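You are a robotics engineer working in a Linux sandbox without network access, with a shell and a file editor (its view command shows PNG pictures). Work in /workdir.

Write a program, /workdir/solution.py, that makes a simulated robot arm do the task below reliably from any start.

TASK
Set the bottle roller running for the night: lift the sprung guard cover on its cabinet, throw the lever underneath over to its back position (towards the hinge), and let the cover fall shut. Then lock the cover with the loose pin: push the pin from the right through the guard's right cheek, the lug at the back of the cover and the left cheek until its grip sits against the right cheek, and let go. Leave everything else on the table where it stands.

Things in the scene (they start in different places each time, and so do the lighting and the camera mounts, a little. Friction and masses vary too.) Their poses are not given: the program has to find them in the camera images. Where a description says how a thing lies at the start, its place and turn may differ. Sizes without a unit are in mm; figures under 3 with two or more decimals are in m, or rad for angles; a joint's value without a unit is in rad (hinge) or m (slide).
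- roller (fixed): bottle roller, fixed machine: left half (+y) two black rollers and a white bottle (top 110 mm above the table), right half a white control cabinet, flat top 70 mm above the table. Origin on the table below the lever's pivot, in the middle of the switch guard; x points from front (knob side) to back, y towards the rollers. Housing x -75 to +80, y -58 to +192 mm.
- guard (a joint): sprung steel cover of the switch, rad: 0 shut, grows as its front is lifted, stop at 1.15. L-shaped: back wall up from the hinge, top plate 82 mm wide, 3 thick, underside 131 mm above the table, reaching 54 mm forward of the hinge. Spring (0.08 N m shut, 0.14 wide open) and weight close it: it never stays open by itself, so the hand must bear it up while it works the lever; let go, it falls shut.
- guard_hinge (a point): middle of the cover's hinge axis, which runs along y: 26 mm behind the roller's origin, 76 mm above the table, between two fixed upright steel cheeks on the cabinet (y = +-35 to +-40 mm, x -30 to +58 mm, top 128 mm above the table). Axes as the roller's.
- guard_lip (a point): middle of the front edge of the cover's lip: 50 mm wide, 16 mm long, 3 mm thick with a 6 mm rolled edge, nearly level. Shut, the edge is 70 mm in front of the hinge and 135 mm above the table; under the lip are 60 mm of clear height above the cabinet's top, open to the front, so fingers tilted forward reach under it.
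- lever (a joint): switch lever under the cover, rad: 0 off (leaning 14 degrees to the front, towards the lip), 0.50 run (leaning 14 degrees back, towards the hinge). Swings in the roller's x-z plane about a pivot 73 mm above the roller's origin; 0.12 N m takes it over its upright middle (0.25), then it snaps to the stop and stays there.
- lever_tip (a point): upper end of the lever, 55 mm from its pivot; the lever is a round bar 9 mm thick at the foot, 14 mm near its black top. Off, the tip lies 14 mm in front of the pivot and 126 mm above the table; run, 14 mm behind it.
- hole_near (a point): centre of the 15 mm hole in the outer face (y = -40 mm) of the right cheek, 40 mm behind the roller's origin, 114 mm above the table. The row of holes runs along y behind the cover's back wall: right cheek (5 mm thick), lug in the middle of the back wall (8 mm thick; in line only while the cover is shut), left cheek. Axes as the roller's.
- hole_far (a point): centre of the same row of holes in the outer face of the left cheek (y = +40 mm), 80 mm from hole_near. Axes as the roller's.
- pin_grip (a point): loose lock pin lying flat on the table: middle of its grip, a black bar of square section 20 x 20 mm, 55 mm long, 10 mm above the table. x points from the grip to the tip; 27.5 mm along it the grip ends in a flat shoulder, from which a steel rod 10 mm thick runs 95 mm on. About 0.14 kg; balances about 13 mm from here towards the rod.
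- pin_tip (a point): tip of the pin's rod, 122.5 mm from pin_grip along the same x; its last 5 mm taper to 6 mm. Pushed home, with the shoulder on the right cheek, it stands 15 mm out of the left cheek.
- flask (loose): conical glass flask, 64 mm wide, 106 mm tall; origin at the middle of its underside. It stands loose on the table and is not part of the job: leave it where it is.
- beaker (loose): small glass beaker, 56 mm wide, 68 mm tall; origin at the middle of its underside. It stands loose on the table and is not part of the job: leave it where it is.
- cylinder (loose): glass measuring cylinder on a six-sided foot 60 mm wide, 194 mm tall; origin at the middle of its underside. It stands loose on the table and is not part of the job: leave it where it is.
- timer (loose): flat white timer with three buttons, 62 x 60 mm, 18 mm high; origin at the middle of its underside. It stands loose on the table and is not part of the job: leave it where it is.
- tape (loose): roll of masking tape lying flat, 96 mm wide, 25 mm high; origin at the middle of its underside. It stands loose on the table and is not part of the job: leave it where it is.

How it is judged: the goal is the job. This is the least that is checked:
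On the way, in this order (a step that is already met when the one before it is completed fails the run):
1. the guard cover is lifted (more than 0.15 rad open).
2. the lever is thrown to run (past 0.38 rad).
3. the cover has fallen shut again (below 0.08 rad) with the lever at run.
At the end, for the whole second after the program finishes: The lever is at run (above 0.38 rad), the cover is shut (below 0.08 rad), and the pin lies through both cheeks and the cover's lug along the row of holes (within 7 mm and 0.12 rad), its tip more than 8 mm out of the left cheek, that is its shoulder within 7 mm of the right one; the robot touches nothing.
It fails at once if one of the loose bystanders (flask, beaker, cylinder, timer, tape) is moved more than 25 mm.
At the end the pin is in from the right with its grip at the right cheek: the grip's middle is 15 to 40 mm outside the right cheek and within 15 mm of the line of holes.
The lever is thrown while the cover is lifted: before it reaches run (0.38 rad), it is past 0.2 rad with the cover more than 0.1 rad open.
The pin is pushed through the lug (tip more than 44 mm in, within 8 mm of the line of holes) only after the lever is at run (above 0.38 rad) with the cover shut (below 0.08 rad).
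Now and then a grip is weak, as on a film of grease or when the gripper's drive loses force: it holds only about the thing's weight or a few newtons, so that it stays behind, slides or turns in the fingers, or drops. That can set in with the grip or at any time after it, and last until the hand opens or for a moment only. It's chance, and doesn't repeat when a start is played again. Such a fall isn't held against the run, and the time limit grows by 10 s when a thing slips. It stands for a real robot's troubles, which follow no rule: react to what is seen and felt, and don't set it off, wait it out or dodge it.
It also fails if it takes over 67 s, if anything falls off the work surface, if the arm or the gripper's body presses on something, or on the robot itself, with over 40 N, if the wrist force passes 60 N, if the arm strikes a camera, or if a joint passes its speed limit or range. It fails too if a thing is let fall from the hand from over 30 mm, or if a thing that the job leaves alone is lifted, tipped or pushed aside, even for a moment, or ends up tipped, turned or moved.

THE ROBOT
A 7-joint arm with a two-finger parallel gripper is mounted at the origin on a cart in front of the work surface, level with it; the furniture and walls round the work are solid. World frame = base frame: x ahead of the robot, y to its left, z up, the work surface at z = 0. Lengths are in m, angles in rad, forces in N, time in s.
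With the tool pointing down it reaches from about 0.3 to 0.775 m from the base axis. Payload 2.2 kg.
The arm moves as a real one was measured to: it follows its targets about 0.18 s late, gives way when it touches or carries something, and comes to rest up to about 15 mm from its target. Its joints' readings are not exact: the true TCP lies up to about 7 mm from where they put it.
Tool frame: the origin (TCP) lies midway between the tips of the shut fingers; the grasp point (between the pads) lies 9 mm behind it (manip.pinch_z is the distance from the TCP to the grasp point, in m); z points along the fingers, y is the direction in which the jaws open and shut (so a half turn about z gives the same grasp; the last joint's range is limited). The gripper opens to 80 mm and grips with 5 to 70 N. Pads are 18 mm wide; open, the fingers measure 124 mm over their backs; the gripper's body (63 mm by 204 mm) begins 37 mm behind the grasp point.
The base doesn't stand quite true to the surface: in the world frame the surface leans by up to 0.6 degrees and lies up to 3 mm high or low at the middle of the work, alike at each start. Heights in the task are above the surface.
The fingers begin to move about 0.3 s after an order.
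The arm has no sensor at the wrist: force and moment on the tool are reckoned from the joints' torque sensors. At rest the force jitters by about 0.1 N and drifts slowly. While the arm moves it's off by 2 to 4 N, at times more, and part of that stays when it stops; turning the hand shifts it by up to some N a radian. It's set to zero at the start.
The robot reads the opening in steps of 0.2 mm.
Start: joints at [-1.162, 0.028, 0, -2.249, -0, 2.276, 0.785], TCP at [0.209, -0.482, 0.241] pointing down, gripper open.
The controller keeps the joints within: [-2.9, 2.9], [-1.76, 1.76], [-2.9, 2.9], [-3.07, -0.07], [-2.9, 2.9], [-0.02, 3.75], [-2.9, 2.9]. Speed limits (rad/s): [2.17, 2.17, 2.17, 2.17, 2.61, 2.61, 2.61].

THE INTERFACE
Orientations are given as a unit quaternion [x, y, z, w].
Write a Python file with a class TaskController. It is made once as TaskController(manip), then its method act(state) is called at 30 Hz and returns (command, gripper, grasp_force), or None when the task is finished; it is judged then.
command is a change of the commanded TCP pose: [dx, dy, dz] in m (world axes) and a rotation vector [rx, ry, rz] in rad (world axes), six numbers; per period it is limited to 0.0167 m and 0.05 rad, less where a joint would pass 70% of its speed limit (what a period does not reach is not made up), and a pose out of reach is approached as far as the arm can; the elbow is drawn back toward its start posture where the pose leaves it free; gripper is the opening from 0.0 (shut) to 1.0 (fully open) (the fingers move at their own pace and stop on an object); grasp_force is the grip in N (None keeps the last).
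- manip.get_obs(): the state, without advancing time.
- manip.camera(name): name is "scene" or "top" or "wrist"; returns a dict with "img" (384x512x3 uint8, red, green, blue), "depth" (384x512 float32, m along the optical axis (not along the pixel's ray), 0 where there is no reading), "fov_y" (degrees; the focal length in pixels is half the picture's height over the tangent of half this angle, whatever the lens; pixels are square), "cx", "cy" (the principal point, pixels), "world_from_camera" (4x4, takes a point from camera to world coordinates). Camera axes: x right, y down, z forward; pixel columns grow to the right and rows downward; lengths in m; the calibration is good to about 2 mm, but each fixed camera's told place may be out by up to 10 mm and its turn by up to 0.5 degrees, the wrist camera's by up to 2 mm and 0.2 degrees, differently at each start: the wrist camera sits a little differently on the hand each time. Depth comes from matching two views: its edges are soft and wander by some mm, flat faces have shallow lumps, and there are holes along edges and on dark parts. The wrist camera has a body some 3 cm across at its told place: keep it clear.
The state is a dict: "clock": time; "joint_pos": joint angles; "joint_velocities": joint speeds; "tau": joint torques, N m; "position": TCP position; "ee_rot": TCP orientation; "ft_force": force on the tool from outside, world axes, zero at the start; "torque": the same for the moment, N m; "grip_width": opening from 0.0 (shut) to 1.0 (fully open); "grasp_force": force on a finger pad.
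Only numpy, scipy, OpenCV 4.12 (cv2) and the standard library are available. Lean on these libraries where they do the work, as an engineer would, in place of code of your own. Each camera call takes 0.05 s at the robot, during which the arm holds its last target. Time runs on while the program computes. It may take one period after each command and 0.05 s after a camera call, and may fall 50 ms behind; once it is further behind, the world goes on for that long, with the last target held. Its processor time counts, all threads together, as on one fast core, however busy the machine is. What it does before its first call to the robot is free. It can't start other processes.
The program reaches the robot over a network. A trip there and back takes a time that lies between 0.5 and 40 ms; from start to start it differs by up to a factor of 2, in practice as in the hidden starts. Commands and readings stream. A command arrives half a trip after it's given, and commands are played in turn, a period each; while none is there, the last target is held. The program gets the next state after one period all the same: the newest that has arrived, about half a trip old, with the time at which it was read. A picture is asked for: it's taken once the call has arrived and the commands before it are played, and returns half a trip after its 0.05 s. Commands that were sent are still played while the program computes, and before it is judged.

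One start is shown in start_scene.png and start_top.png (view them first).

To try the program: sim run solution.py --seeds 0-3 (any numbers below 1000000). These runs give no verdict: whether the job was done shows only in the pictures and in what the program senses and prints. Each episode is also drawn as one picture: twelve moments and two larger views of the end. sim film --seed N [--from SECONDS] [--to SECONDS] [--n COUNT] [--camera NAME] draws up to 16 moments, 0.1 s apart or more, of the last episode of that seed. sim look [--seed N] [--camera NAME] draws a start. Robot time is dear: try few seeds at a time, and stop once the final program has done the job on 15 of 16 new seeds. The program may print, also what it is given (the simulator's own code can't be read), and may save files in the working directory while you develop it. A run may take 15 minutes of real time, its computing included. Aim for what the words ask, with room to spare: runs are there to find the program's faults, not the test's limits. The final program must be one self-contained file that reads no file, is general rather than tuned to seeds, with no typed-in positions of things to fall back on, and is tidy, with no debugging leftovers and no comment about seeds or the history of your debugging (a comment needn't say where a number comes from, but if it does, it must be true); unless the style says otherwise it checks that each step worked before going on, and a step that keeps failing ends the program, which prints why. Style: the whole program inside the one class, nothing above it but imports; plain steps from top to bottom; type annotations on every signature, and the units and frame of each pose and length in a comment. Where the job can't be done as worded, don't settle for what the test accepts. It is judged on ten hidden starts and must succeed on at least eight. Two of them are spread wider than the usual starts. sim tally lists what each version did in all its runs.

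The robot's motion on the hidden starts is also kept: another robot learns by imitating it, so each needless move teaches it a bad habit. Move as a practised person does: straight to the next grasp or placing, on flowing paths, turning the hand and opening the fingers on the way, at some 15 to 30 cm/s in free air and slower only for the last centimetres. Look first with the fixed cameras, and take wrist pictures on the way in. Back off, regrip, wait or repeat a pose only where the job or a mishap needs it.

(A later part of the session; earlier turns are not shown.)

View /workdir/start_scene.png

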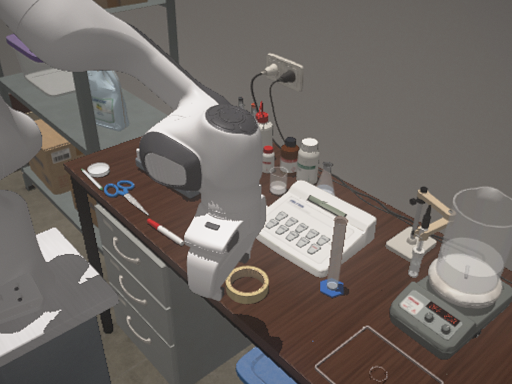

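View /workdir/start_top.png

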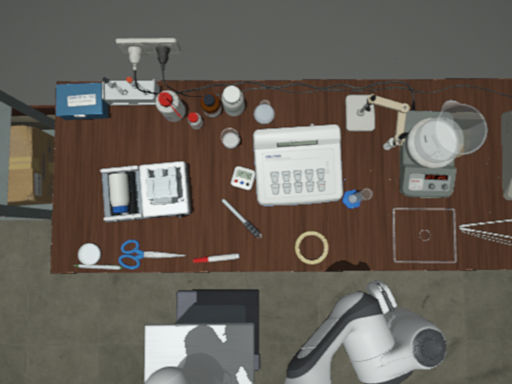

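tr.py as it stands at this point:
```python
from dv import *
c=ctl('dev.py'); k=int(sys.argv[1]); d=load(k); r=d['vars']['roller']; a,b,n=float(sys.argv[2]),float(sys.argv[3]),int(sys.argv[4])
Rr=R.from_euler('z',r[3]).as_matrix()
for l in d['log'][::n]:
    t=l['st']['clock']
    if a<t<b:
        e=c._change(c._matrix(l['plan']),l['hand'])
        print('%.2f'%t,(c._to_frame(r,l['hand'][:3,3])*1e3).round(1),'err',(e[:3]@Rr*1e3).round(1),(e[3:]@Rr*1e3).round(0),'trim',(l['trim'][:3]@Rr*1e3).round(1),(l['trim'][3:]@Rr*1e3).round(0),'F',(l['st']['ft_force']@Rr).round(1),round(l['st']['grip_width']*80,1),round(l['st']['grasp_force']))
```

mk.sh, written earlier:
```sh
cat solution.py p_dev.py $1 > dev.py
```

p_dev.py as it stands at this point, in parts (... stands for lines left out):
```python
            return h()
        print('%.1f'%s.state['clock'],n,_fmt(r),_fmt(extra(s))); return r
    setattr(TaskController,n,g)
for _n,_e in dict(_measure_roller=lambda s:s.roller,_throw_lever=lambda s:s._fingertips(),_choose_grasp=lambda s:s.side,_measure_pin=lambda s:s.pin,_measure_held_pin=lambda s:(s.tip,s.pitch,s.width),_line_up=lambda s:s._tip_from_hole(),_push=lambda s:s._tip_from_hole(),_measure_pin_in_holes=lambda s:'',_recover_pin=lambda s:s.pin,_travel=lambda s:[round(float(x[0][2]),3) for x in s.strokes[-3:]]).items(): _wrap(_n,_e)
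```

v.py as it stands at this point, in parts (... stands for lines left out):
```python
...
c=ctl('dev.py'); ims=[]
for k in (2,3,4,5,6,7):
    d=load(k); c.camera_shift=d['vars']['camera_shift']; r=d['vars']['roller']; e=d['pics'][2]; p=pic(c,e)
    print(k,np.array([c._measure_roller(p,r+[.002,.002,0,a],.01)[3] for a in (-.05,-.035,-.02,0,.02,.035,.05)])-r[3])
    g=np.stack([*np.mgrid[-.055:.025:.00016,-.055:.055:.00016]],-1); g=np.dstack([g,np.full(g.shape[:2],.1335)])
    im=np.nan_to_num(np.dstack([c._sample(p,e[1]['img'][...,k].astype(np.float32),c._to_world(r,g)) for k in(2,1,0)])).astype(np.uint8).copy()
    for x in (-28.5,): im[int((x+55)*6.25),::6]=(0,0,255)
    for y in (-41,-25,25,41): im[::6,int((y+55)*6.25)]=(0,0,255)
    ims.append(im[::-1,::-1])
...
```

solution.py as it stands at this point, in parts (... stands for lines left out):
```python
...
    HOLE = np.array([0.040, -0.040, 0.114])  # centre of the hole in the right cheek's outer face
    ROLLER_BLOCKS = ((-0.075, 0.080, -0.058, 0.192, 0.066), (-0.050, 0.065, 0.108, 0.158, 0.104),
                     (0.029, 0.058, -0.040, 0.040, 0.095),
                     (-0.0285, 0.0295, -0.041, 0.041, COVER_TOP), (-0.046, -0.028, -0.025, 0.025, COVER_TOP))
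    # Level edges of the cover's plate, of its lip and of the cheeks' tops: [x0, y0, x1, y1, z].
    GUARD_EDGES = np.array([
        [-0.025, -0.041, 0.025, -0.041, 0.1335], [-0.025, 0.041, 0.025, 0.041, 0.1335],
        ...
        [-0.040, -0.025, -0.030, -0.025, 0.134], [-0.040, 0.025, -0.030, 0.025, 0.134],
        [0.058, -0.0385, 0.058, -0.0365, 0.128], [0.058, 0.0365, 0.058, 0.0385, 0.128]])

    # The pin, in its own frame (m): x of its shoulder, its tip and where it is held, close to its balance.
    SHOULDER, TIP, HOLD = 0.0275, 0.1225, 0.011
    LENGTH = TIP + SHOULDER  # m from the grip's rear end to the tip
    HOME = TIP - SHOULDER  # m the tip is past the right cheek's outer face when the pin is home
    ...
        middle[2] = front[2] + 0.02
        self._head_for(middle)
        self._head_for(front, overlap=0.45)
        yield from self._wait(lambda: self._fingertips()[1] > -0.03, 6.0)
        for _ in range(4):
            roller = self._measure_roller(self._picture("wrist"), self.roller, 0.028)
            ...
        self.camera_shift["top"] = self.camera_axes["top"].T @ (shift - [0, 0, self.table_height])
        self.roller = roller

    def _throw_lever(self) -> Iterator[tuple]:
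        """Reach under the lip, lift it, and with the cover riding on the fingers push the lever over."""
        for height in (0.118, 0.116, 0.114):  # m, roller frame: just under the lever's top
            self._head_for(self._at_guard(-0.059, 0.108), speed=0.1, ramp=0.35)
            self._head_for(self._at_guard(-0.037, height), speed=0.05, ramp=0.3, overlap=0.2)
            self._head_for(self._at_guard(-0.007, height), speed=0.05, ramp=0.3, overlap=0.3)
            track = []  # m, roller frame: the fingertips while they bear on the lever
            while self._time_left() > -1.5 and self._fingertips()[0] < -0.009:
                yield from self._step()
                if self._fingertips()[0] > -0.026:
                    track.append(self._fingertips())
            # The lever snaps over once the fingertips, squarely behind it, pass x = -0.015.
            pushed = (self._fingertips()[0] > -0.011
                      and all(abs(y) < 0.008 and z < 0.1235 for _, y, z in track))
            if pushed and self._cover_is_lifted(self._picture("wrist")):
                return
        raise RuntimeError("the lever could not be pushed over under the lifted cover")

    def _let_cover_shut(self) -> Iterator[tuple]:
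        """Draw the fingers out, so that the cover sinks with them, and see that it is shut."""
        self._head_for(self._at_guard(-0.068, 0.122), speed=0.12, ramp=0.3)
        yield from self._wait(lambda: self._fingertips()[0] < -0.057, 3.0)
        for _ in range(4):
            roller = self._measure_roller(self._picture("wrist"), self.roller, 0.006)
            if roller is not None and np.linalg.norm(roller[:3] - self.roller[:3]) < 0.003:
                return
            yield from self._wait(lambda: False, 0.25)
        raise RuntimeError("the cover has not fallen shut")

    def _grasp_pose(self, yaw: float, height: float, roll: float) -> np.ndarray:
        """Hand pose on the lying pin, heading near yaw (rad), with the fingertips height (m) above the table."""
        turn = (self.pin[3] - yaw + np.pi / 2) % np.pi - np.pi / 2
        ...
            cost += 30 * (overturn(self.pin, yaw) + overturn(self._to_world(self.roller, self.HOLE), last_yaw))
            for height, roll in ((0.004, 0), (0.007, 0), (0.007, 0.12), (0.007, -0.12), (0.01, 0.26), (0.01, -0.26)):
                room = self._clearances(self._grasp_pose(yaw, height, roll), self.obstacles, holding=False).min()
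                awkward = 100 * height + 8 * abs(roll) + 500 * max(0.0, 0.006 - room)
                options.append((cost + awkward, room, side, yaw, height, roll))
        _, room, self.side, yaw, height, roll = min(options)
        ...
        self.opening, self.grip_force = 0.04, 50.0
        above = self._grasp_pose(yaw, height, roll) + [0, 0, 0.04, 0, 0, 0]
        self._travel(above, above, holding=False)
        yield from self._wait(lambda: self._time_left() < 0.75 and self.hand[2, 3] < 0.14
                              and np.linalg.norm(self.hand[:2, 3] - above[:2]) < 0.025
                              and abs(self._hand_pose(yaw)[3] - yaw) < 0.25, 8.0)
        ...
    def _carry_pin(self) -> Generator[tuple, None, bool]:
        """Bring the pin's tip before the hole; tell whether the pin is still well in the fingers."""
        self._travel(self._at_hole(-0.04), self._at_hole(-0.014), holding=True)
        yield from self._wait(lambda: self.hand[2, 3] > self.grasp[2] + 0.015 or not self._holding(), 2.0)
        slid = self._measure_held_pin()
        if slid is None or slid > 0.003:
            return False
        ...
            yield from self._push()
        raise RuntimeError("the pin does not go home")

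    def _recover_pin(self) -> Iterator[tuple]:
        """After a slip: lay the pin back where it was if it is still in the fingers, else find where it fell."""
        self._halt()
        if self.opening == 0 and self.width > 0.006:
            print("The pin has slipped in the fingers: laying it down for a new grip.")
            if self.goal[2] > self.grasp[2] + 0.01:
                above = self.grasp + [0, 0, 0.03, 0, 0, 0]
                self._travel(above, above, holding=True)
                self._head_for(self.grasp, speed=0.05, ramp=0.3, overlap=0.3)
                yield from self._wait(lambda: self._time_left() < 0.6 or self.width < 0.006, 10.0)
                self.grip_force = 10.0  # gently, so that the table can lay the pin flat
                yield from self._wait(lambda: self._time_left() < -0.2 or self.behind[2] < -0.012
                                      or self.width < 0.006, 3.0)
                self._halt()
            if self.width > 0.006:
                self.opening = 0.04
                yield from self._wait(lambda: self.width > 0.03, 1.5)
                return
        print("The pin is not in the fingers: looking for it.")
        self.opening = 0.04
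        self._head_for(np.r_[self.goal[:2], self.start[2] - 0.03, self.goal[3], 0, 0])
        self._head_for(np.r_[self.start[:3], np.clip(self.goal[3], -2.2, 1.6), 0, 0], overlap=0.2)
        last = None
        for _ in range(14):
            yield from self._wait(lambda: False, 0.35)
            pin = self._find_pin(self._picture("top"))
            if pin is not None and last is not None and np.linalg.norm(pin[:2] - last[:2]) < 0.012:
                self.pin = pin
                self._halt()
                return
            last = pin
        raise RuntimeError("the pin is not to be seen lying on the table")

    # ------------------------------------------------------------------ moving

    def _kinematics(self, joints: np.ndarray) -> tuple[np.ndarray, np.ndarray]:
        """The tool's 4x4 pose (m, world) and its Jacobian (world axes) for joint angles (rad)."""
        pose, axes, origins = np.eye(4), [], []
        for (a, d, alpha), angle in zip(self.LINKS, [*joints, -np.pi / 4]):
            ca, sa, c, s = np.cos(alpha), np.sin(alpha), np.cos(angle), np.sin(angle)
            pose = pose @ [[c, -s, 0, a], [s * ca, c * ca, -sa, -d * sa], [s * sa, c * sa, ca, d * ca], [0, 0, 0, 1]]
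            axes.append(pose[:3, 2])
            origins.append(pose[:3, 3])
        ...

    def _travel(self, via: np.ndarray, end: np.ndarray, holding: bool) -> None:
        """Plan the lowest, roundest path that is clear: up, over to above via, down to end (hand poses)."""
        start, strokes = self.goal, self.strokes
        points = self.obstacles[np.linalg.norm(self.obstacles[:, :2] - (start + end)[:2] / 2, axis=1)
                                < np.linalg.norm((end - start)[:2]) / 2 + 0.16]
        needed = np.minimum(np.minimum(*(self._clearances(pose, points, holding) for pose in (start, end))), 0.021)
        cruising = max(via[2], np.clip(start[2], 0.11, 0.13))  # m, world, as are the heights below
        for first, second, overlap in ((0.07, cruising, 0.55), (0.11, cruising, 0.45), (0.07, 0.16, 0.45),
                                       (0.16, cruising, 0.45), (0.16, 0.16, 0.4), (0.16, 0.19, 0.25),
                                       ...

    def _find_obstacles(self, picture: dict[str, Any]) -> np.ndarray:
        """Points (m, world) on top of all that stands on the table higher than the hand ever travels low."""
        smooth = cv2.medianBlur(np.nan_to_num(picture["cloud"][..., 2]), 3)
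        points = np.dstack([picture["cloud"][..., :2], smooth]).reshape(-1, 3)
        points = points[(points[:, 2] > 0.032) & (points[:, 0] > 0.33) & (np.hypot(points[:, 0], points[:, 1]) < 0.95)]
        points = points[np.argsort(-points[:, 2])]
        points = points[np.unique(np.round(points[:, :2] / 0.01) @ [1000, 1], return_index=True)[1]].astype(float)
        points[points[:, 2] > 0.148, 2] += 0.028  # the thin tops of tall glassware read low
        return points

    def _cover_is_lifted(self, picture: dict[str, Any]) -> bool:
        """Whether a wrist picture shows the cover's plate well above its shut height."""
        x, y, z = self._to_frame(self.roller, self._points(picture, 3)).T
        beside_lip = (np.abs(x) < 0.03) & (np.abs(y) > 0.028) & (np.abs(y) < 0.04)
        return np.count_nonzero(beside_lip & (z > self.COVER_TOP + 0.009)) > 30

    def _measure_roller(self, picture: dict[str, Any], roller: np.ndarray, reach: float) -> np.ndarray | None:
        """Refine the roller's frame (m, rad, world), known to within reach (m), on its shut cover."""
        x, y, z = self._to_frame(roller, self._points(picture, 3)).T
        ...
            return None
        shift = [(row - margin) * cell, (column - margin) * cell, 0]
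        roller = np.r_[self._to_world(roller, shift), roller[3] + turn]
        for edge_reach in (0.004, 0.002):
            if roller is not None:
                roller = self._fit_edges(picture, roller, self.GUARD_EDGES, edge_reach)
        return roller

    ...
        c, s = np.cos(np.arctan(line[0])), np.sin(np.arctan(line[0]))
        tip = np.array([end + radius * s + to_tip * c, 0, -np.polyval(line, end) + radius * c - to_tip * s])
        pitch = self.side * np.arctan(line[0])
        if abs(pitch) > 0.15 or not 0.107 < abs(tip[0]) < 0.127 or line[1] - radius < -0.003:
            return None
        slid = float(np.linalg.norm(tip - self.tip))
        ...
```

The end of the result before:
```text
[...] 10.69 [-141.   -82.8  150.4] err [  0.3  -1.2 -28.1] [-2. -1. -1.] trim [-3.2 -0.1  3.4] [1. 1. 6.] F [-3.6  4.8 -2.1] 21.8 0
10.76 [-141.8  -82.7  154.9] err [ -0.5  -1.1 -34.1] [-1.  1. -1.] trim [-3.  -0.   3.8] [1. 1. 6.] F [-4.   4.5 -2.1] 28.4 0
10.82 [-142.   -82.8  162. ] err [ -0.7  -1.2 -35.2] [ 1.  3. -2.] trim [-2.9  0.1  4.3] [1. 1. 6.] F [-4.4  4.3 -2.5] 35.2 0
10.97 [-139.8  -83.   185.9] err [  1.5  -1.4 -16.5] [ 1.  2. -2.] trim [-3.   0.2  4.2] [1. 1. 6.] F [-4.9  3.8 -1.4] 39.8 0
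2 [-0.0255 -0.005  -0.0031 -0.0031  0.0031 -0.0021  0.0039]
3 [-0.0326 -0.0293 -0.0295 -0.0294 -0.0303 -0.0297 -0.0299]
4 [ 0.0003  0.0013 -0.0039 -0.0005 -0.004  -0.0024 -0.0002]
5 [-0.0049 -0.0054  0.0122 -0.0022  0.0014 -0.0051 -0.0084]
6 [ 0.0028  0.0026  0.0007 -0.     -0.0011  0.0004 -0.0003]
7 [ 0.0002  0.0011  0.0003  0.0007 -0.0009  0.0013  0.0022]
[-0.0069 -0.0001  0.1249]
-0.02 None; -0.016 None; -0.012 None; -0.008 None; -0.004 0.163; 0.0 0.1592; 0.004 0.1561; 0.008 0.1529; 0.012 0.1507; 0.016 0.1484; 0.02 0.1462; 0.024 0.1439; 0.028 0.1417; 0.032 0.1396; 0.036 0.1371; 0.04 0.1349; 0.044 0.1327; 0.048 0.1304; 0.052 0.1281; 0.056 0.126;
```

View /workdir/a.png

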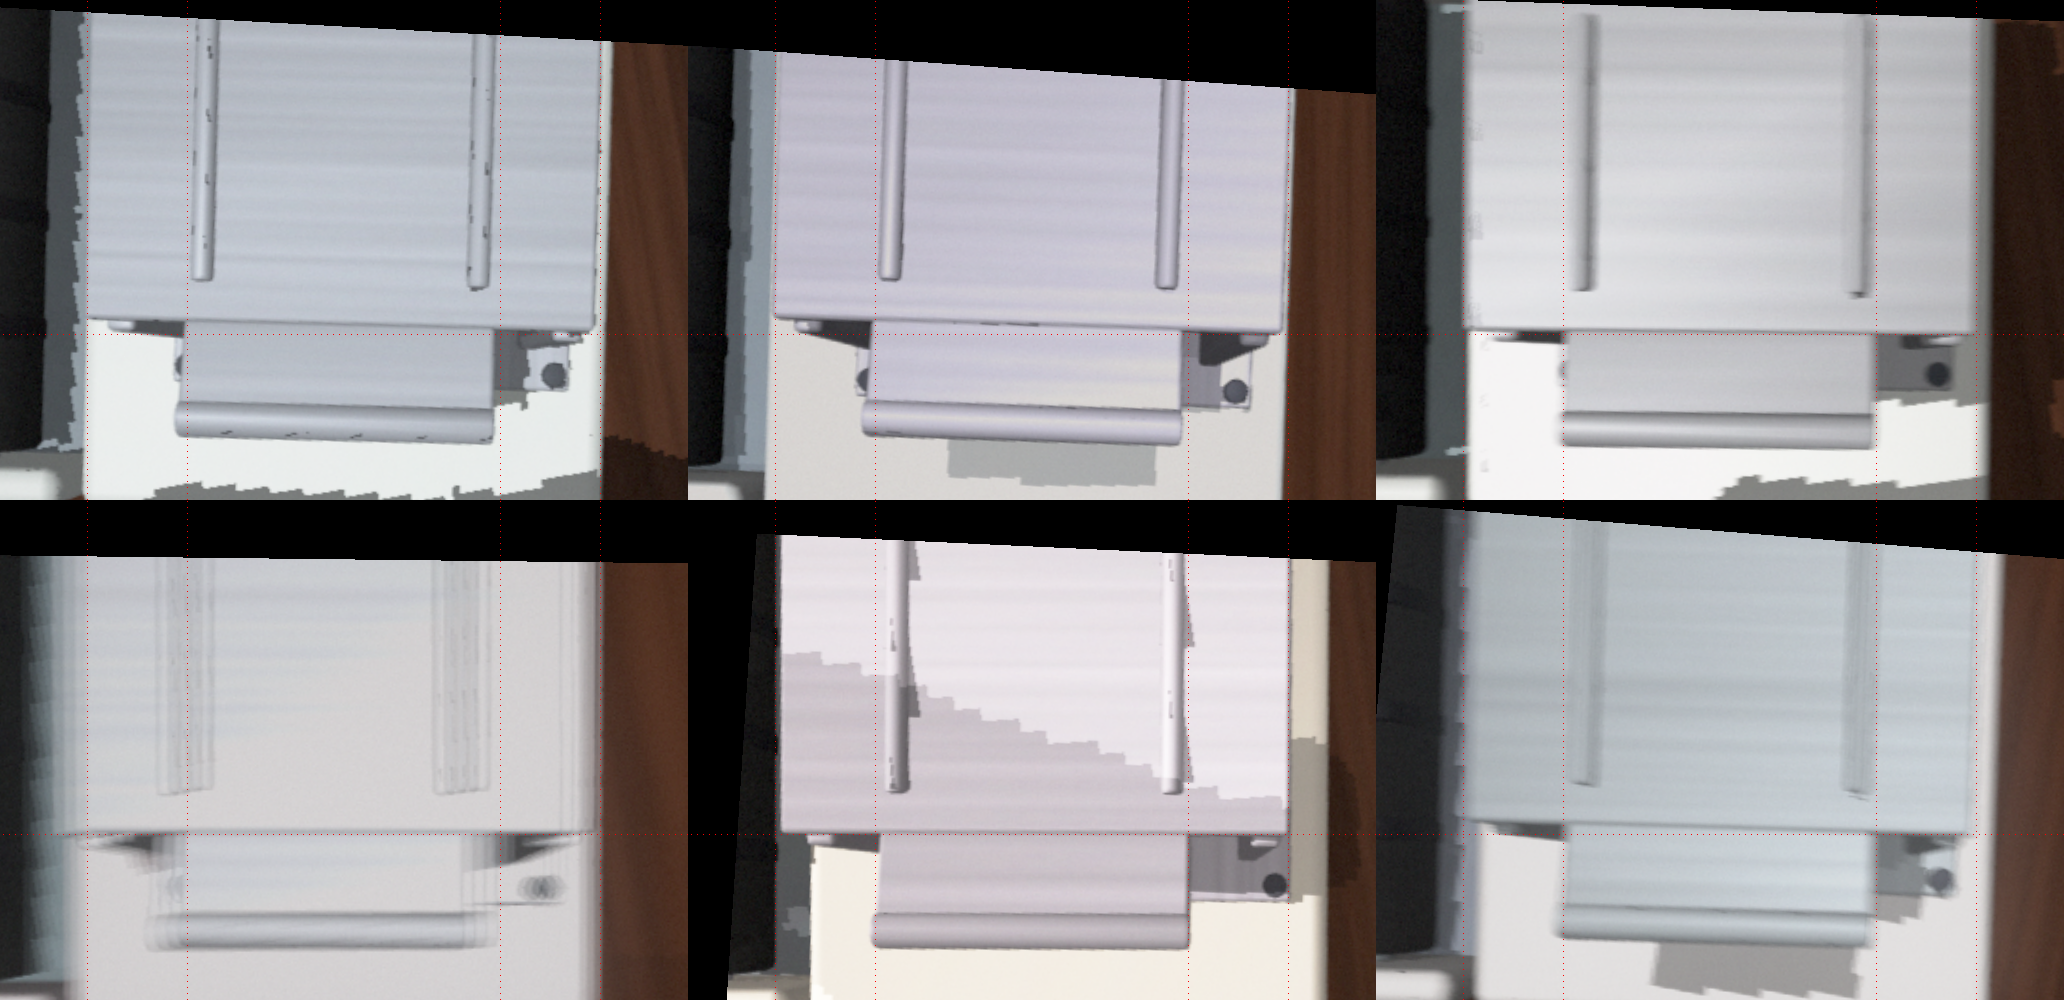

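```bash
cd /workdir; cat > ed.py <<'E'
s=open('solution.py').read()
def rep(a,b):
    global s
    assert s.count(a)==1,(a,s.count(a)); s=s.replace(a,b)
def between(a,b,new):
    global s
    i=s.index(a); j=s.index(b,i); s=s[:i]+new+s[j:]
def save(): open('solution.py','w').write(s)
E
python3 - <<'E'
exec(open('ed.py').read())
between("    # Level edges of the cover","\n    # The pin, in its own","""    # Edges of the shut cover: the plate's front, the rolled lip, and short bits of their sides. [x0, y0, x1, y1, z]
    COVER_EDGES = np.array([
        [-0.028, -0.039, -0.028, 0.039, 0.1335],
        [-0.041, -0.023, -0.041, 0.023, 0.135], [-0.0467, -0.023, -0.0467, 0.023, 0.135],
        [-0.026, -0.041, -0.020, -0.041, 0.1335], [-0.026, 0.041, -0.020, 0.041, 0.1335],
        [-0.044, -0.025, -0.030, -0.025, 0.134], [-0.044, 0.025, -0.030, 0.025, 0.134]])
""")
rep("self.GUARD_EDGES","self.COVER_EDGES"); rep("(-0.0285, 0.0295, -0.041","(-0.028, 0.030, -0.041"); rep("(-0.046, -0.028,","(-0.047, -0.027,")
rep("for edge_reach in (0.004, 0.002):","for edge_reach in (0.003, 0.002, 0.0015):")
rep("self._fingertips()[1] > -0.03, 6.0)","self._time_left() <= 0 or self._fingertips()[1] > -0.012, 8.0)")
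between("    def _throw_lever","    def _grasp_pose",'''    def _throw_lever(self) -> Iterator[tuple]:
        """Reach under the lip, lift it, and with the cover riding on the fingers push the lever over."""
        # The rising lip drags the fingers up by some mm, so they aim that much below their best height.
        for lower in (0.0, 0.003, 0.006):  # m
            self._head_for(self._at_guard(-0.058, 0.104 - lower), speed=0.1, ramp=0.35)
            self._head_for(self._at_guard(-0.007, 0.115 - lower), speed=0.045, ramp=0.3, overlap=0.2)
            square = True  # whether the fingertips stay squarely behind the lever, below its top
            while self._time_left() > -1.5 and self._fingertips()[0] < -0.011:
                yield from self._step()
                x, y, z = self._fingertips()
                square &= x < -0.03 or (abs(y) < 0.008 and z < 0.1205 + 0.17 * (x + 0.03))
            # The lever is upright, and snaps over, as the fingertips pass x = -0.015.
            if square and self._fingertips()[0] > -0.012 and self._cover_rise() > 0.009:
                return
        raise RuntimeError("the lever could not be pushed over under the lifted cover")

    def _let_cover_shut(self) -> Iterator[tuple]:
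        """Draw the fingers out, so that the cover sinks with them, and see that it is shut."""
        self._head_for(self._at_guard(-0.066, 0.122), speed=0.09, ramp=0.3)
        yield from self._wait(lambda: self._fingertips()[0] < -0.055, 3.0)
        for _ in range(4):
            if abs(self._cover_rise()) < 0.003:
                return
            yield from self._wait(lambda: False, 0.2)
        raise RuntimeError("the cover has not fallen shut")

''')
between("    def _cover_is_lifted","    def _measure_roller",'''    def _cover_rise(self) -> float:
        """Look how far (m) the front of the cover's plate stands above its shut height; NaN if it is not seen."""
        x, y, z = self._to_frame(self.roller, self._points(self._picture("wrist"), 3)).T
        beside_lip = (np.abs(x) < 0.03) & (np.abs(y) > 0.027) & (np.abs(y) < 0.038)
        return np.percentile(z[beside_lip], 85) - self.COVER_TOP if beside_lip.sum() > 50 else np.nan

''')
between("        smooth = cv2.medianBlur","        points = np.dstack",'''        smooth = cv2.medianBlur(np.nan_to_num(picture["cloud"][..., 2]), 3)
        # The thin rims of glassware read low.
        thin = cv2.morphologyEx(smooth, cv2.MORPH_TOPHAT, cv2.getStructuringElement(cv2.MORPH_ELLIPSE, (9, 9))) > 0.01
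        smooth[(thin & (smooth > 0.032) & (smooth < 0.06)) | (smooth > 0.148)] += 0.028
''')
rep("""        points = points[np.unique(np.round(points[:, :2] / 0.01) @ [1000, 1], return_index=True)[1]].astype(float)
        points[points[:, 2] > 0.148, 2] += 0.028  # the thin tops of tall glassware read low
        return points
""","""        return points[np.unique(np.round(points[:, :2] / 0.01) @ [1000, 1], return_index=True)[1]].astype(float)
""")
rep("8 * abs(roll)","15 * abs(roll)"); rep("line[1] - radius < -0.003","line[1] - radius < -0.004")
rep("""        start, strokes = self.goal, self.strokes
""","""        start, strokes = self.goal, self.strokes
        if np.linalg.norm((end - start)[:2]) < 0.035 and abs(end[3] - start[3]) < 0.3:
            self._head_for(end, speed=0.15, ramp=0.3)
            return
""")
rep("self._time_left() < 0.75 and self.hand[2, 3] < 0.14","self._time_left() < 0.75 and above[2] - 0.008 < self.hand[2, 3] < 0.14")
rep("""self.hand[2, 3] > self.grasp[2] + 0.015 or not self._holding(), 2.0)
        slid""","""self.hand[2, 3] > self.grasp[2] + 0.015 or self.state["grasp_force"] < 20, 2.0)
        if self.state["grasp_force"] < 20:
            return False
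        slid""")
between("    def _recover_pin","    # ------------------------------------------------------------------ moving",'''    def _recover_pin(self) -> Iterator[tuple]:
        """After a slip: lay the pin back where it was if it is still in the fingers, else find where it fell."""
        self._halt()
        if self.opening == 0 and self.width > 0.006:
            print("The pin is badly held: laying it down for a new grip.")
            above = self.grasp + [0, 0, min(0.03, max(0.0, self.goal[2] - self.grasp[2])), 0, 0, 0]
            self._travel(above, above, holding=True)
            self._head_for(self.grasp, speed=0.06, ramp=0.3, overlap=0.45)
            yield from self._wait(lambda: self._time_left() < 0.3 or self.width < 0.006, 10.0)
            self.grip_force = 15.0  # gently, so that the table can lay the pin flat
            yield from self._wait(lambda: self._time_left() < -0.2 or self.behind[2] < -0.012
                                  or self.width < 0.006, 3.0)
            self._halt()
            if self.width > 0.006:
                self.opening = 0.04
                yield from self._wait(lambda: self.width > 0.03, 1.5)
                return
        print("The pin is not in the fingers: looking for it.")
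        self.opening = 0.04
        if np.linalg.norm(self.hand[:2, 3] - self.pin[:2]) < 0.05:
            self._head_for(np.r_[self.goal[:2], max(self.goal[2], 0.06), self.goal[3:]], ramp=0.3)
            yield from self._wait(lambda: self._time_left() <= 0 and self.width > 0.035, 1.5)
            pin = self._measure_pin(self._picture("wrist"), self.pin)
            if pin is not None:
                self.pin = pin
                return
        # Draw aside until the top camera shows the pin at rest.
        aside = np.r_[self.start[:3], np.clip(self.goal[3], -2.2, 1.6), 0, 0]
        self._travel(aside, aside, holding=False)
        last = None
        for _ in range(16):
            yield from self._wait(lambda: False, 0.3)
            pin = self._find_pin(self._picture("top"))
            if pin is not None and last is not None and np.linalg.norm(pin[:2] - last[:2]) < 0.012:
                self.pin = pin
                self._halt()
                return
            last = pin
        raise RuntimeError("the pin is not to be seen lying on the table")

''')
save()
E
sed -i 's/_throw_lever=lambda/_cover_rise=lambda s:"",_throw_lever=lambda/' p_dev.py
cat > p_lev.py <<'E'
_j=TaskController._job
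def _job(s):
    s._survey()
    g=s._go_to_guard()
    for i,o in enumerate(g):
        yield o
        if i==35: s.manip.camera('scene')
    yield from s._throw_lever(); yield from s._let_cover_shut()
    s._head_for(s._at_guard(-.1,.14)); s._head_for(np.r_[s._to_world(s.roller,[-.02,.08,.2]),s.roller[3],0,0],overlap=.3); yield from s._wait(lambda:s._time_left()<-.3,4); s.manip.camera('scene')
TaskController._job=_job
E
sh mk.sh p_lev.py; sed -i '/^d=load(4)/,$d; s/for x in (-28.5,)/for x in (-28,-41,-46.7)/; s/print(k,np.array/r=c._measure_roller(p,r,.01); print(k,r,np.array/' v.py; python3 v.py; cp a.png b.png; sim run dev.py --seeds 2,9; python3 tr.py 8 3 6.6 2;  python3 tr.py 9 3.8 6.6 3
cat > lv.py <<'E'
from dv import *
c=ctl('dev.py'); ims=[]; c.camera_shift['scene']=np.zeros(3)
for k in sys.argv[1:]:
    d=load(int(k)); r=d['vars']['roller']
    for e in d['pics']:
        if e[0]=='scene':
            p=pic(c,e); u,v=cv2.perspectiveTransform(c._to_world(r,[[0,0,.1]])[None],p['project'])[0,0].astype(int)
            ims.append(cv2.resize(e[1]['img'][v-25:v+25,u-30:u+30,::-1],None,fx=10,fy=10,interpolation=cv2.INTER_CUBIC))
sheet(ims,2,'a.png')
E
python3 lv.py 8 9
```

View /workdir/a.png

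View /workdir/b.png

```text
2 [ 0.5827  0.0702  0.0028 -0.1873] [-0.0006 -0.0002 -0.0002 -0.0002 -0.0004 -0.0002 -0.0008]
3 [ 0.5765  0.0781  0.0033 -0.0276] [ 0.0005  0.0002 -0.0013 -0.0009 -0.0003 -0.0015  0.0005]
4 [ 0.5604  0.0736  0.002  -0.1576] [0.     0.0004 0.0001 0.0001 0.0002 0.0005 0.0001]
5 [ 0.5856  0.1306  0.003  -0.1756] [-0.0001 -0.0001 -0.0002 -0.0002  0.     -0.0003 -0.0005]
6 [ 0.5856  0.1112  0.004  -0.1462] [-0.0001 -0.0004 -0.0003  0.0001  0.     -0.0003 -0.0002]
7 [0.5964 0.0722 0.0036 0.1537] [-0.      0.0005 -0.0003  0.0008  0.0012  0.0002  0.0012]
seed 2: ran (9.67 s, 0.21 s of it while the program computed)
  peaks (forces smoothed over 0.04 s; joint_speed as a share of its limit): {'wrist_N': 6.49, 'joint_speed': 0.61}
  printed:
    3.3 _measure_roller [0.5604, 0.0729, 0.002, -0.1593] [0.5686, 0.0767, 0.0, -0.1571]
    5.4 _cover_rise 0.0166 
    5.4 _throw_lever None [-0.0099, 0.0001, 0.1146]
    6.4 _cover_rise 0.0005 
    saved 8
seed 9: ran (9.41 s, 0.06 s of it while the program computed)
  peaks (forces smoothed over 0.04 s; joint_speed as a share of its limit): {'wrist_N': 8.15, 'joint_speed': 0.57}
  printed:
    3.1 _measure_roller [0.5965, 0.0716, 0.0037, 0.1527] [0.6114, 0.0767, 0.0, 0.1571]
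    5.1 _cover_rise 0.0157 
    5.1 _throw_lever None [-0.011, 0.0007, 0.1147]
    6.1 _cover_rise 0.0003 
    saved 9
seed 2 drawn, picture: /workdir/pics/film_35_2.png
seed 9 drawn, picture: /workdir/pics/film_35_9.png
2 run
3.04 [-68.7 -67.1 148.2] err [  2.4 -52.7   4.1] [ -5.  25. -72.] trim [-0.4  1.6  0.7] [ 0. -4.  4.] F [-1.4 -1.2  0.5] 1.9 0
3.11 [-70.7 -48.5 147.5] err [  1.2 -44.4   4. ] [ -6.  21. -60.] trim [-0.3  1.6  0.6] [ 0. -3.  3.] F [0.1 0.6 0.8] 1.9 0
3.17 [-72.4 -30.7 146.7] err [ -0.1 -32.6   3.5] [ -5.  15. -45.] trim [-0.2  1.3  0.5] [ 1. -3.  3.] F [ 1.  -0.2  0.8] 1.9 0
3.24 [-73.7 -15.5 145.8] err [ -1.2 -19.9   2.8] [ -4.  10. -28.] trim [0.1 0.9 0.4] [ 1. -3.  2.] F [0.6 1.5 0.3] 1.9 0
3.31 [-74.3  -4.2 144.7] err [-1.8 -9.   1.8] [ -3.   6. -15.] trim [0.3 0.  0.3] [ 1. -3.  1.] F [-1.1  0.7  2. ] 1.9 0
3.46 [-73.    5.2 142.4] err [-0.7  0.4  0. ] [ 0.  5. -6.] trim [ 0.5 -0.7  0.4] [ 1. -3.  1.] F [0.8 1.1 0.1] 1.9 0
3.52 [-71.7   4.4 141.7] err [-0.2 -0.1  1.3] [ 2.  5. -8.] trim [ 0.5 -1.   0.5] [ 1. -3.  1.] F [ 0.8 -0.7  1.2] 1.9 0
3.59 [-70.4   2.5 141.3] err [-0.3 -1.6  4.7] [  2.   4. -11.] trim [ 0.3 -0.8  0.5] [ 1. -4.  2.] F [1.6 0.1 2.7] 1.9 0
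3.66 [-69.5   1.  140.9] err [-1.4 -2.4  9.6] [ 1.  1. -8.] trim [ 0.1 -0.5  0.3] [ 1. -4.  4.] F [-0.3  0.3  0.8] 1.9 0
3.73 [-69.2   0.8 140. ] err [-3.3 -1.8 14.9] [-2. -2. -1.] trim [ 0.  -0.1 -0.1] [ 1. -4.  4.] F [-0.6  0.1  1.2] 1.9 0
3.79 [-69.1   1.7 137.9] err [-5.6 -0.1 18.9] [-4. -5.  5.] trim [ 0.   0.2 -0.6] [ 1. -3.  4.] F [-0.9  0.5  3.1] 1.9 0
3.86 [-68.8   2.8 134.1] err [-7.5  1.7 21.1] [-5. -7.  6.] trim [ 0.2  0.3 -1.1] [ 2. -3.  3.] F [-0.8  1.4  2.6] 1.9 0
3.92 [-67.8   3.3 128.7] err [-8.2  2.8 20.4] [-4. -6.  5.] trim [ 0.4  0.2 -1.6] [ 2. -2.  3.] F [-0.9  1.   2.5] 1.9 0
3.99 [-66.    2.8 122.2] err [-7.5  2.6 16.8] [-2. -4.  3.] trim [ 0.6  0.1 -1.9] [ 2. -1.  2.] F [-0.2  1.4  1.5] 1.9 0
4.06 [-63.5   1.5 115.3] err [-6.2  1.4 10.9] [-0. -1.  1.] trim [ 0.8  0.1 -1.9] [ 2. -1.  2.] F [1.  0.9 0.8] 1.9 0
4.12 [-60.9  -0.1 108.6] err [-5.4 -0.1  4.1] [ 1.  2. -1.] trim [ 0.9  0.2 -1.6] [ 2. -1.  2.] F [-1.5  0.3  1.9] 1.9 0
4.19 [-58.5  -1.3 103.3] err [-5.6 -1.3 -1.8] [ 2.  5. -2.] trim [ 0.9  0.4 -0.9] [ 2. -2.  2.] F [-1.7  1.   1.7] 1.9 0
4.26 [-56.4  -1.6 100.1] err [-6.4 -1.6 -5.6] [ 2.  8. -3.] trim [ 1.   0.7 -0. ] [ 2. -3.  3.] F [0.4 0.7 0.2] 1.9 0
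4.33 [-53.9  -0.5 100. ] err [-6.9 -0.5 -6.3] [ 3.  6. -3.] trim [1.  0.8 0.8] [ 1. -4.  3.] F [ 1.7  1.1 -0.7] 1.9 0
4.39 [-50.9   0.7 101.9] err [-6.7  0.7 -5. ] [ 4.  2. -4.] trim [0.9 0.7 1.3] [ 1. -4.  4.] F [1.7 1.6 1.7] 1.9 0
4.46 [-47.4   1.3 104.2] err [-6.1  1.3 -3.4] [ 4. -0. -5.] trim [0.7 0.6 1.6] [ 0. -4.  4.] F [0.4 3.1 1.2] 1.9 0
4.53 [-45.1   1.4 105.5] err [-6.8  1.4 -2.8] [ 3.  0. -4.] trim [0.4 0.4 1.7] [-0. -4.  5.] F [-8.   1.4  6.1] 1.9 3
4.59 [-44.4   1.3 105.8] err [-9.   1.3 -3.1] [ 1.  3. -2.] trim [0.4 0.3 1.9] [-0. -4.  5.] F [-4.6  2.8  3.3] 1.9 2
4.66 [-43.6   1.3 106.2] err [-11.1   1.3  -3.4] [ 1.  5. -1.] trim [0.7 0.1 2. ] [-0. -5.  5.] F [-6.2  1.3  4. ] 1.9 2
4.72 [-42.    1.3 107.1] err [-12.5   1.3  -3.1] [ 1.  6. -0.] trim [ 1.1 -0.1  2.2] [-0. -6.  5.] F [-4.3  1.8  2.7] 1.9 2
4.79 [-39.2   1.2 108.8] err [-12.6   1.2  -2. ] [ 1.  4. -1.] trim [ 1.6 -0.2  2.2] [-1. -6.  5.] F [-3.1  1.3  1.7] 1.9 2
4.86 [-35.4   1.1 111.2] err [-11.8   1.1  -0.3] [ 1.  2. -1.] trim [ 2.  -0.4  2.1] [-1. -6.  5.] F [-3.6  1.1  2.2] 1.9 1
4.92 [-31.2   1.  113.4] err [-10.5   1.    1.4] [ 1. -1. -2.] trim [ 2.3 -0.5  1.7] [-1. -6.  6.] F [-4.3  0.8  2.3] 1.9 1
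4.99 [-27.1   0.7 114.9] err [-9.3  0.7  2.2] [ 0. -2. -2.] trim [ 2.4 -0.6  1.2] [-1. -6.  6.] F [-3.8  2.5  1.9] 1.9 1
5.06 [-24.    0.6 115. ] err [-9.2  0.6  1.7] [-0. -1. -2.] trim [ 2.5 -0.7  0.7] [-1. -6.  6.] F [-6.9  0.8  3.5] 1.9 3
5.12 [-22.2   0.5 114.3] err [-10.3   0.5   0.4] [-1.  2. -2.] trim [ 2.6 -0.7  0.4] [-1. -6.  6.] F [-5.2  0.7  2. ] 1.9 2
5.19 [-20.4   0.4 113.5] err [-11.    0.4  -1. ] [-1.  4. -2.] trim [ 2.9 -0.8  0.3] [-1. -6.  7.] F [-5.5  0.7  3.6] 1.9 2
5.26 [-17.8   0.3 113.2] err [-10.    0.3  -1.6] [-0.  5. -1.] trim [ 3.3 -0.8  0.3] [-1. -7.  7.] F [-5.3 -0.   2.1] 1.9 2
5.33 [-14.1   0.3 113.7] err [-7.1  0.3 -1.3] [ 1.  3. -1.] trim [ 3.5 -0.8  0.3] [-1. -7.  7.] F [-4.1  0.5  2.5] 1.9 1
5.39 [ -9.9   0.1 114.6] err [-2.9  0.1 -0.4] [ 2.  1. -1.] trim [ 3.4 -0.8  0.2] [-1. -8.  7.] F [-4.5  1.3  1.5] 1.9 1
5.53 [ -3.6  -0.  116.5] err [ 4.2 -0.   1.4] [ 1. -4. -1.] trim [ 2.8 -0.8  0. ] [-1. -7.  7.] F [-4.3  0.5  3.1] 1.9 1
5.60 [ -2.8  -0.1 116.8] err [ 7.4 -0.1  1.4] [-0. -5. -0.] trim [ 2.1 -0.8 -0.2] [-1. -6.  7.] F [-4.2  1.4  3.3] 1.9 1
5.67 [ -2.9  -0.2 116.7] err [11.8 -0.2  0.8] [-3. -6.  1.] trim [ 1.2 -0.8 -0.4] [-1. -6.  7.] F [-4.9 -0.2  6.6] 1.9 1
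5.73 [ -3.8  -0.3 116.5] err [16.6 -0.3 -0.1] [-6. -6.  2.] trim [ 0.3 -0.8 -0.6] [-0. -5.  7.] F [-2.1 -1.1  5.2] 1.9 1
5.80 [ -6.9  -0.4 115.3] err [19.4 -0.4 -2. ] [-8. -5.  5.] trim [-0.6 -0.7 -0.6] [ 1. -4.  6.] F [-1.5  0.3  3.2] 1.9 1
5.87 [-12.5  -0.4 113. ] err [19.8 -0.4 -5. ] [-8. -2.  9.] trim [-1.3 -0.7 -0.3] [ 2. -4.  5.] F [ 0.2 -0.5  0.4] 1.9 0
5.93 [-19.5  -0.1 110.6] err [18.8 -0.1 -8.1] [-6.  2. 10.] trim [-1.6 -0.6  0.3] [ 2. -4.  4.] F [-1.1  0.5 -0.5] 1.9 0
6.00 [-26.5   0.2 109.5] err [17.8  0.2 -9.9] [-3.  5.  9.] trim [-1.7 -0.6  1.1] [ 3. -4.  3.] F [-0.3  1.5 -0.8] 1.9 0
6.07 [-32.6   0.4 110.3] err [17.6  0.4 -9.9] [-1.  5.  7.] trim [-1.7 -0.7  1.9] [ 3. -5.  2.] F [-0.8  1.  -1.3] 1.9 0
6.13 [-38.    0.4 112.5] err [18.1  0.4 -8.3] [0. 4. 5.] trim [-1.7 -0.7  2.5] [ 3. -5.  2.] F [-0.2 -0.  -0.5] 1.9 0
6.20 [-43.1   0.4 115.5] err [18.1  0.4 -5.9] [1. 3. 2.] trim [-1.8 -0.7  3. ] [ 3. -5.  1.] F [ 1.3  0.6 -0.5] 1.9 0
6.27 [-48.4   0.4 118.3] err [16.1  0.4 -3.5] [0. 1. 1.] trim [-2.  -0.8  3.2] [ 3. -5.  1.] F [ 1.  -0.8 -1.8] 1.9 0
6.33 [-54.    0.3 120.5] err [11.8  0.3 -1.5] [-1. -0.  1.] trim [-2.  -0.8  3.2] [ 3. -5.  1.] F [ 2.2  0.2 -0.7] 1.9 0
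6.48 [-64.6   0.  122.9] err [1.5 0.  0.9] [ 0. -2.  1.] trim [-1.7 -0.8  3.1] [ 3. -5.  1.] F [-2.5  0.4 -0.9] 1.9 0
6.55 [-67.3  -0.3 123.1] err [-0.6 -0.3  0.7] [ 1. -2.  0.] trim [-1.3 -0.8  2.9] [ 3. -5.  1.] F [-1.   0.   0.3] 1.9 0
3.87 [-60.7   1.9 111.1] err [-4.4  1.9  6.7] [1. 2. 6.] trim [ 0.5 -0.7 -1.6] [-2. -4.  6.] F [-1.8  2.6 -0.8] 1.9 0
3.97 [-58.8   0.3 102.6] err [-6.2  0.3 -2.5] [3. 4. 3.] trim [ 0.8 -0.8 -0.6] [-2. -4.  6.] F [-1.7  4.1 -0.7] 1.9 0
4.07 [-55.6  -0.6 100. ] err [-7.3 -0.6 -6.1] [3. 4. 1.] trim [ 1.1 -0.7  0.8] [-3. -5.  6.] F [-0.8  6.2 -1.7] 1.9 0
4.17 [-50.4  -0.9 103.2] err [-6.5 -0.9 -3.9] [ 1. -1.  2.] trim [ 1.  -0.5  1.5] [-3. -5.  5.] F [-3.9  2.9 -2.8] 1.9 0
4.27 [-45.8  -1.3 106.4] err [-6.4 -1.3 -1.6] [-2. -1.  2.] trim [ 0.7 -0.3  1.6] [-3. -5.  5.] F [-8.7  3.7  4.9] 1.9 3
4.37 [-45.   -1.3 106.9] err [-9.9 -1.3 -2. ] [-3.  6. -0.] trim [ 0.7 -0.   1.6] [-2. -6.  5.] F [-8.7  4.3  3.3] 1.9 3
4.47 [-43.8  -1.2 107.7] err [-13.1  -1.2  -2.2] [-2.  8. -5.] trim [1.3 0.2 1.6] [-2. -7.  5.] F [-11.1   3.7   2.8] 1.9 3
4.57 [-39.7  -1.  110.4] err [-13.4  -1.   -0.4] [-1.  4. -6.] trim [2.2 0.4 1.5] [-1. -8.  6.] F [-6.9  2.8  3.3] 1.9 2
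4.67 [-33.3  -0.8 113.5] err [-11.4  -0.8   1.7] [-2. -0. -4.] trim [2.9 0.5 1. ] [-1. -8.  7.] F [-6.3  1.6  0.4] 1.9 1
4.77 [-26.7  -0.3 114.8] err [-9.2 -0.3  2.1] [-1. -1. -1.] trim [3.1 0.6 0.2] [-1. -8.  8.] F [-4.3  1.7  1.7] 1.9 1
4.87 [-22.5   0.1 114.2] err [-9.4  0.1  0.6] [ 0.  3. -1.] trim [ 3.2  0.6 -0.3] [-1. -8.  8.] F [-6.4  3.1  3.3] 1.9 2
4.97 [-19.3   0.4 113.8] err [-10.1   0.4  -0.7] [ 2.  5. -1.] trim [ 3.5  0.6 -0.6] [-1. -9.  8.] F [-6.7  2.8  2.7] 1.9 2
5.07 [-14.7   0.6 114.2] err [-7.5  0.6 -0.8] [ 3.  3. -1.] trim [ 3.7  0.5 -0.7] [ -1. -10.   8.] F [-6.4  3.7 -0.6] 1.9 1
5.24 [ -5.9   0.9 114.9] err [ 1.4  0.9 -0.1] [ 1. -2.  1.] trim [ 3.4  0.3 -0.9] [ -2. -10.   8.] F [-2.9  4.2 -0.5] 1.9 1
5.34 [ -3.4   1.  115.2] err [ 6.8  1.  -0.2] [-1. -3.  1.] trim [ 2.5  0.1 -0.9] [-2. -9.  8.] F [-2.7  2.8 -0.8] 1.9 1
5.44 [ -3.5   0.9 115.1] err [13.9  0.9 -1.2] [-1. -3.  1.] trim [ 1.3 -0.1 -0.9] [-1. -8.  7.] F [-3.3  2.9  1.7] 1.9 1
5.54 [ -6.7   1.  114. ] err [19.6  1.  -3.3] [ 1. -0.  1.] trim [-0.1 -0.2 -0.6] [-1. -8.  7.] F [-1.3  2.1 -1.5] 1.9 0
5.64 [-14.7   1.3 111.3] err [20.6  1.3 -7. ] [4. 2. 1.] trim [-1.1 -0.4  0. ] [-2. -8.  7.] F [-0.7  3.3 -1.3] 1.9 0
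5.74 [-24.6   1.6 110.2] err [19.7  1.6 -9.2] [5. 2. 2.] trim [-1.6 -0.6  1.1] [-3. -8.  7.] F [-0.1  2.5 -2.3] 1.9 0
5.84 [-33.9   1.5 112.3] err [19.2  1.5 -8.2] [4. 0. 2.] trim [-1.9 -0.9  2.1] [-3. -8.  6.] F [-3.1  3.6 -3.3] 1.9 0
5.94 [-42.5   1.3 116.1] err [18.6  1.3 -5.3] [ 3. -1.  1.] trim [-2.1 -1.1  2.7] [-4. -8.  6.] F [-1.2  4.8 -2.8] 1.9 0
6.04 [-51.2   1.1 119.5] err [14.1  1.1 -2.4] [ 1. -1.  1.] trim [-2.3 -1.2  2.9] [-4. -8.  6.] F [-2.3  3.9 -0.9] 1.9 0
6.22 [-64.    0.8 122.7] err [2.1 0.8 0.6] [ 0. -3.  0.] trim [-2.1 -1.4  2.8] [-4. -7.  6.] F [ 0.2  3.1 -2.7] 1.9 0
6.32 [-67.7   0.8 122.9] err [-0.4  0.8  0.2] [-0. -3.  0.] trim [-1.4 -1.6  2.6] [-4. -7.  5.] F [-2.3  0.9 -2.3] 1.9 0
6.42 [-68.2   0.6 122.9] err [ 2.7  0.6 -1.7] [ 0. -2.  0.] trim [-1.1 -1.7  2.5] [-4. -6.  5.] F [-1.8  1.6 -2.1] 1.9 0
6.52 [-68.2   0.2 122.9] err [ 8.7  0.2 -4.8] [ 1. -2. -0.] trim [-1.2 -1.7  2.6] [-4. -6.  5.] F [-0.5  2.2 -2.5] 1.9 0
```

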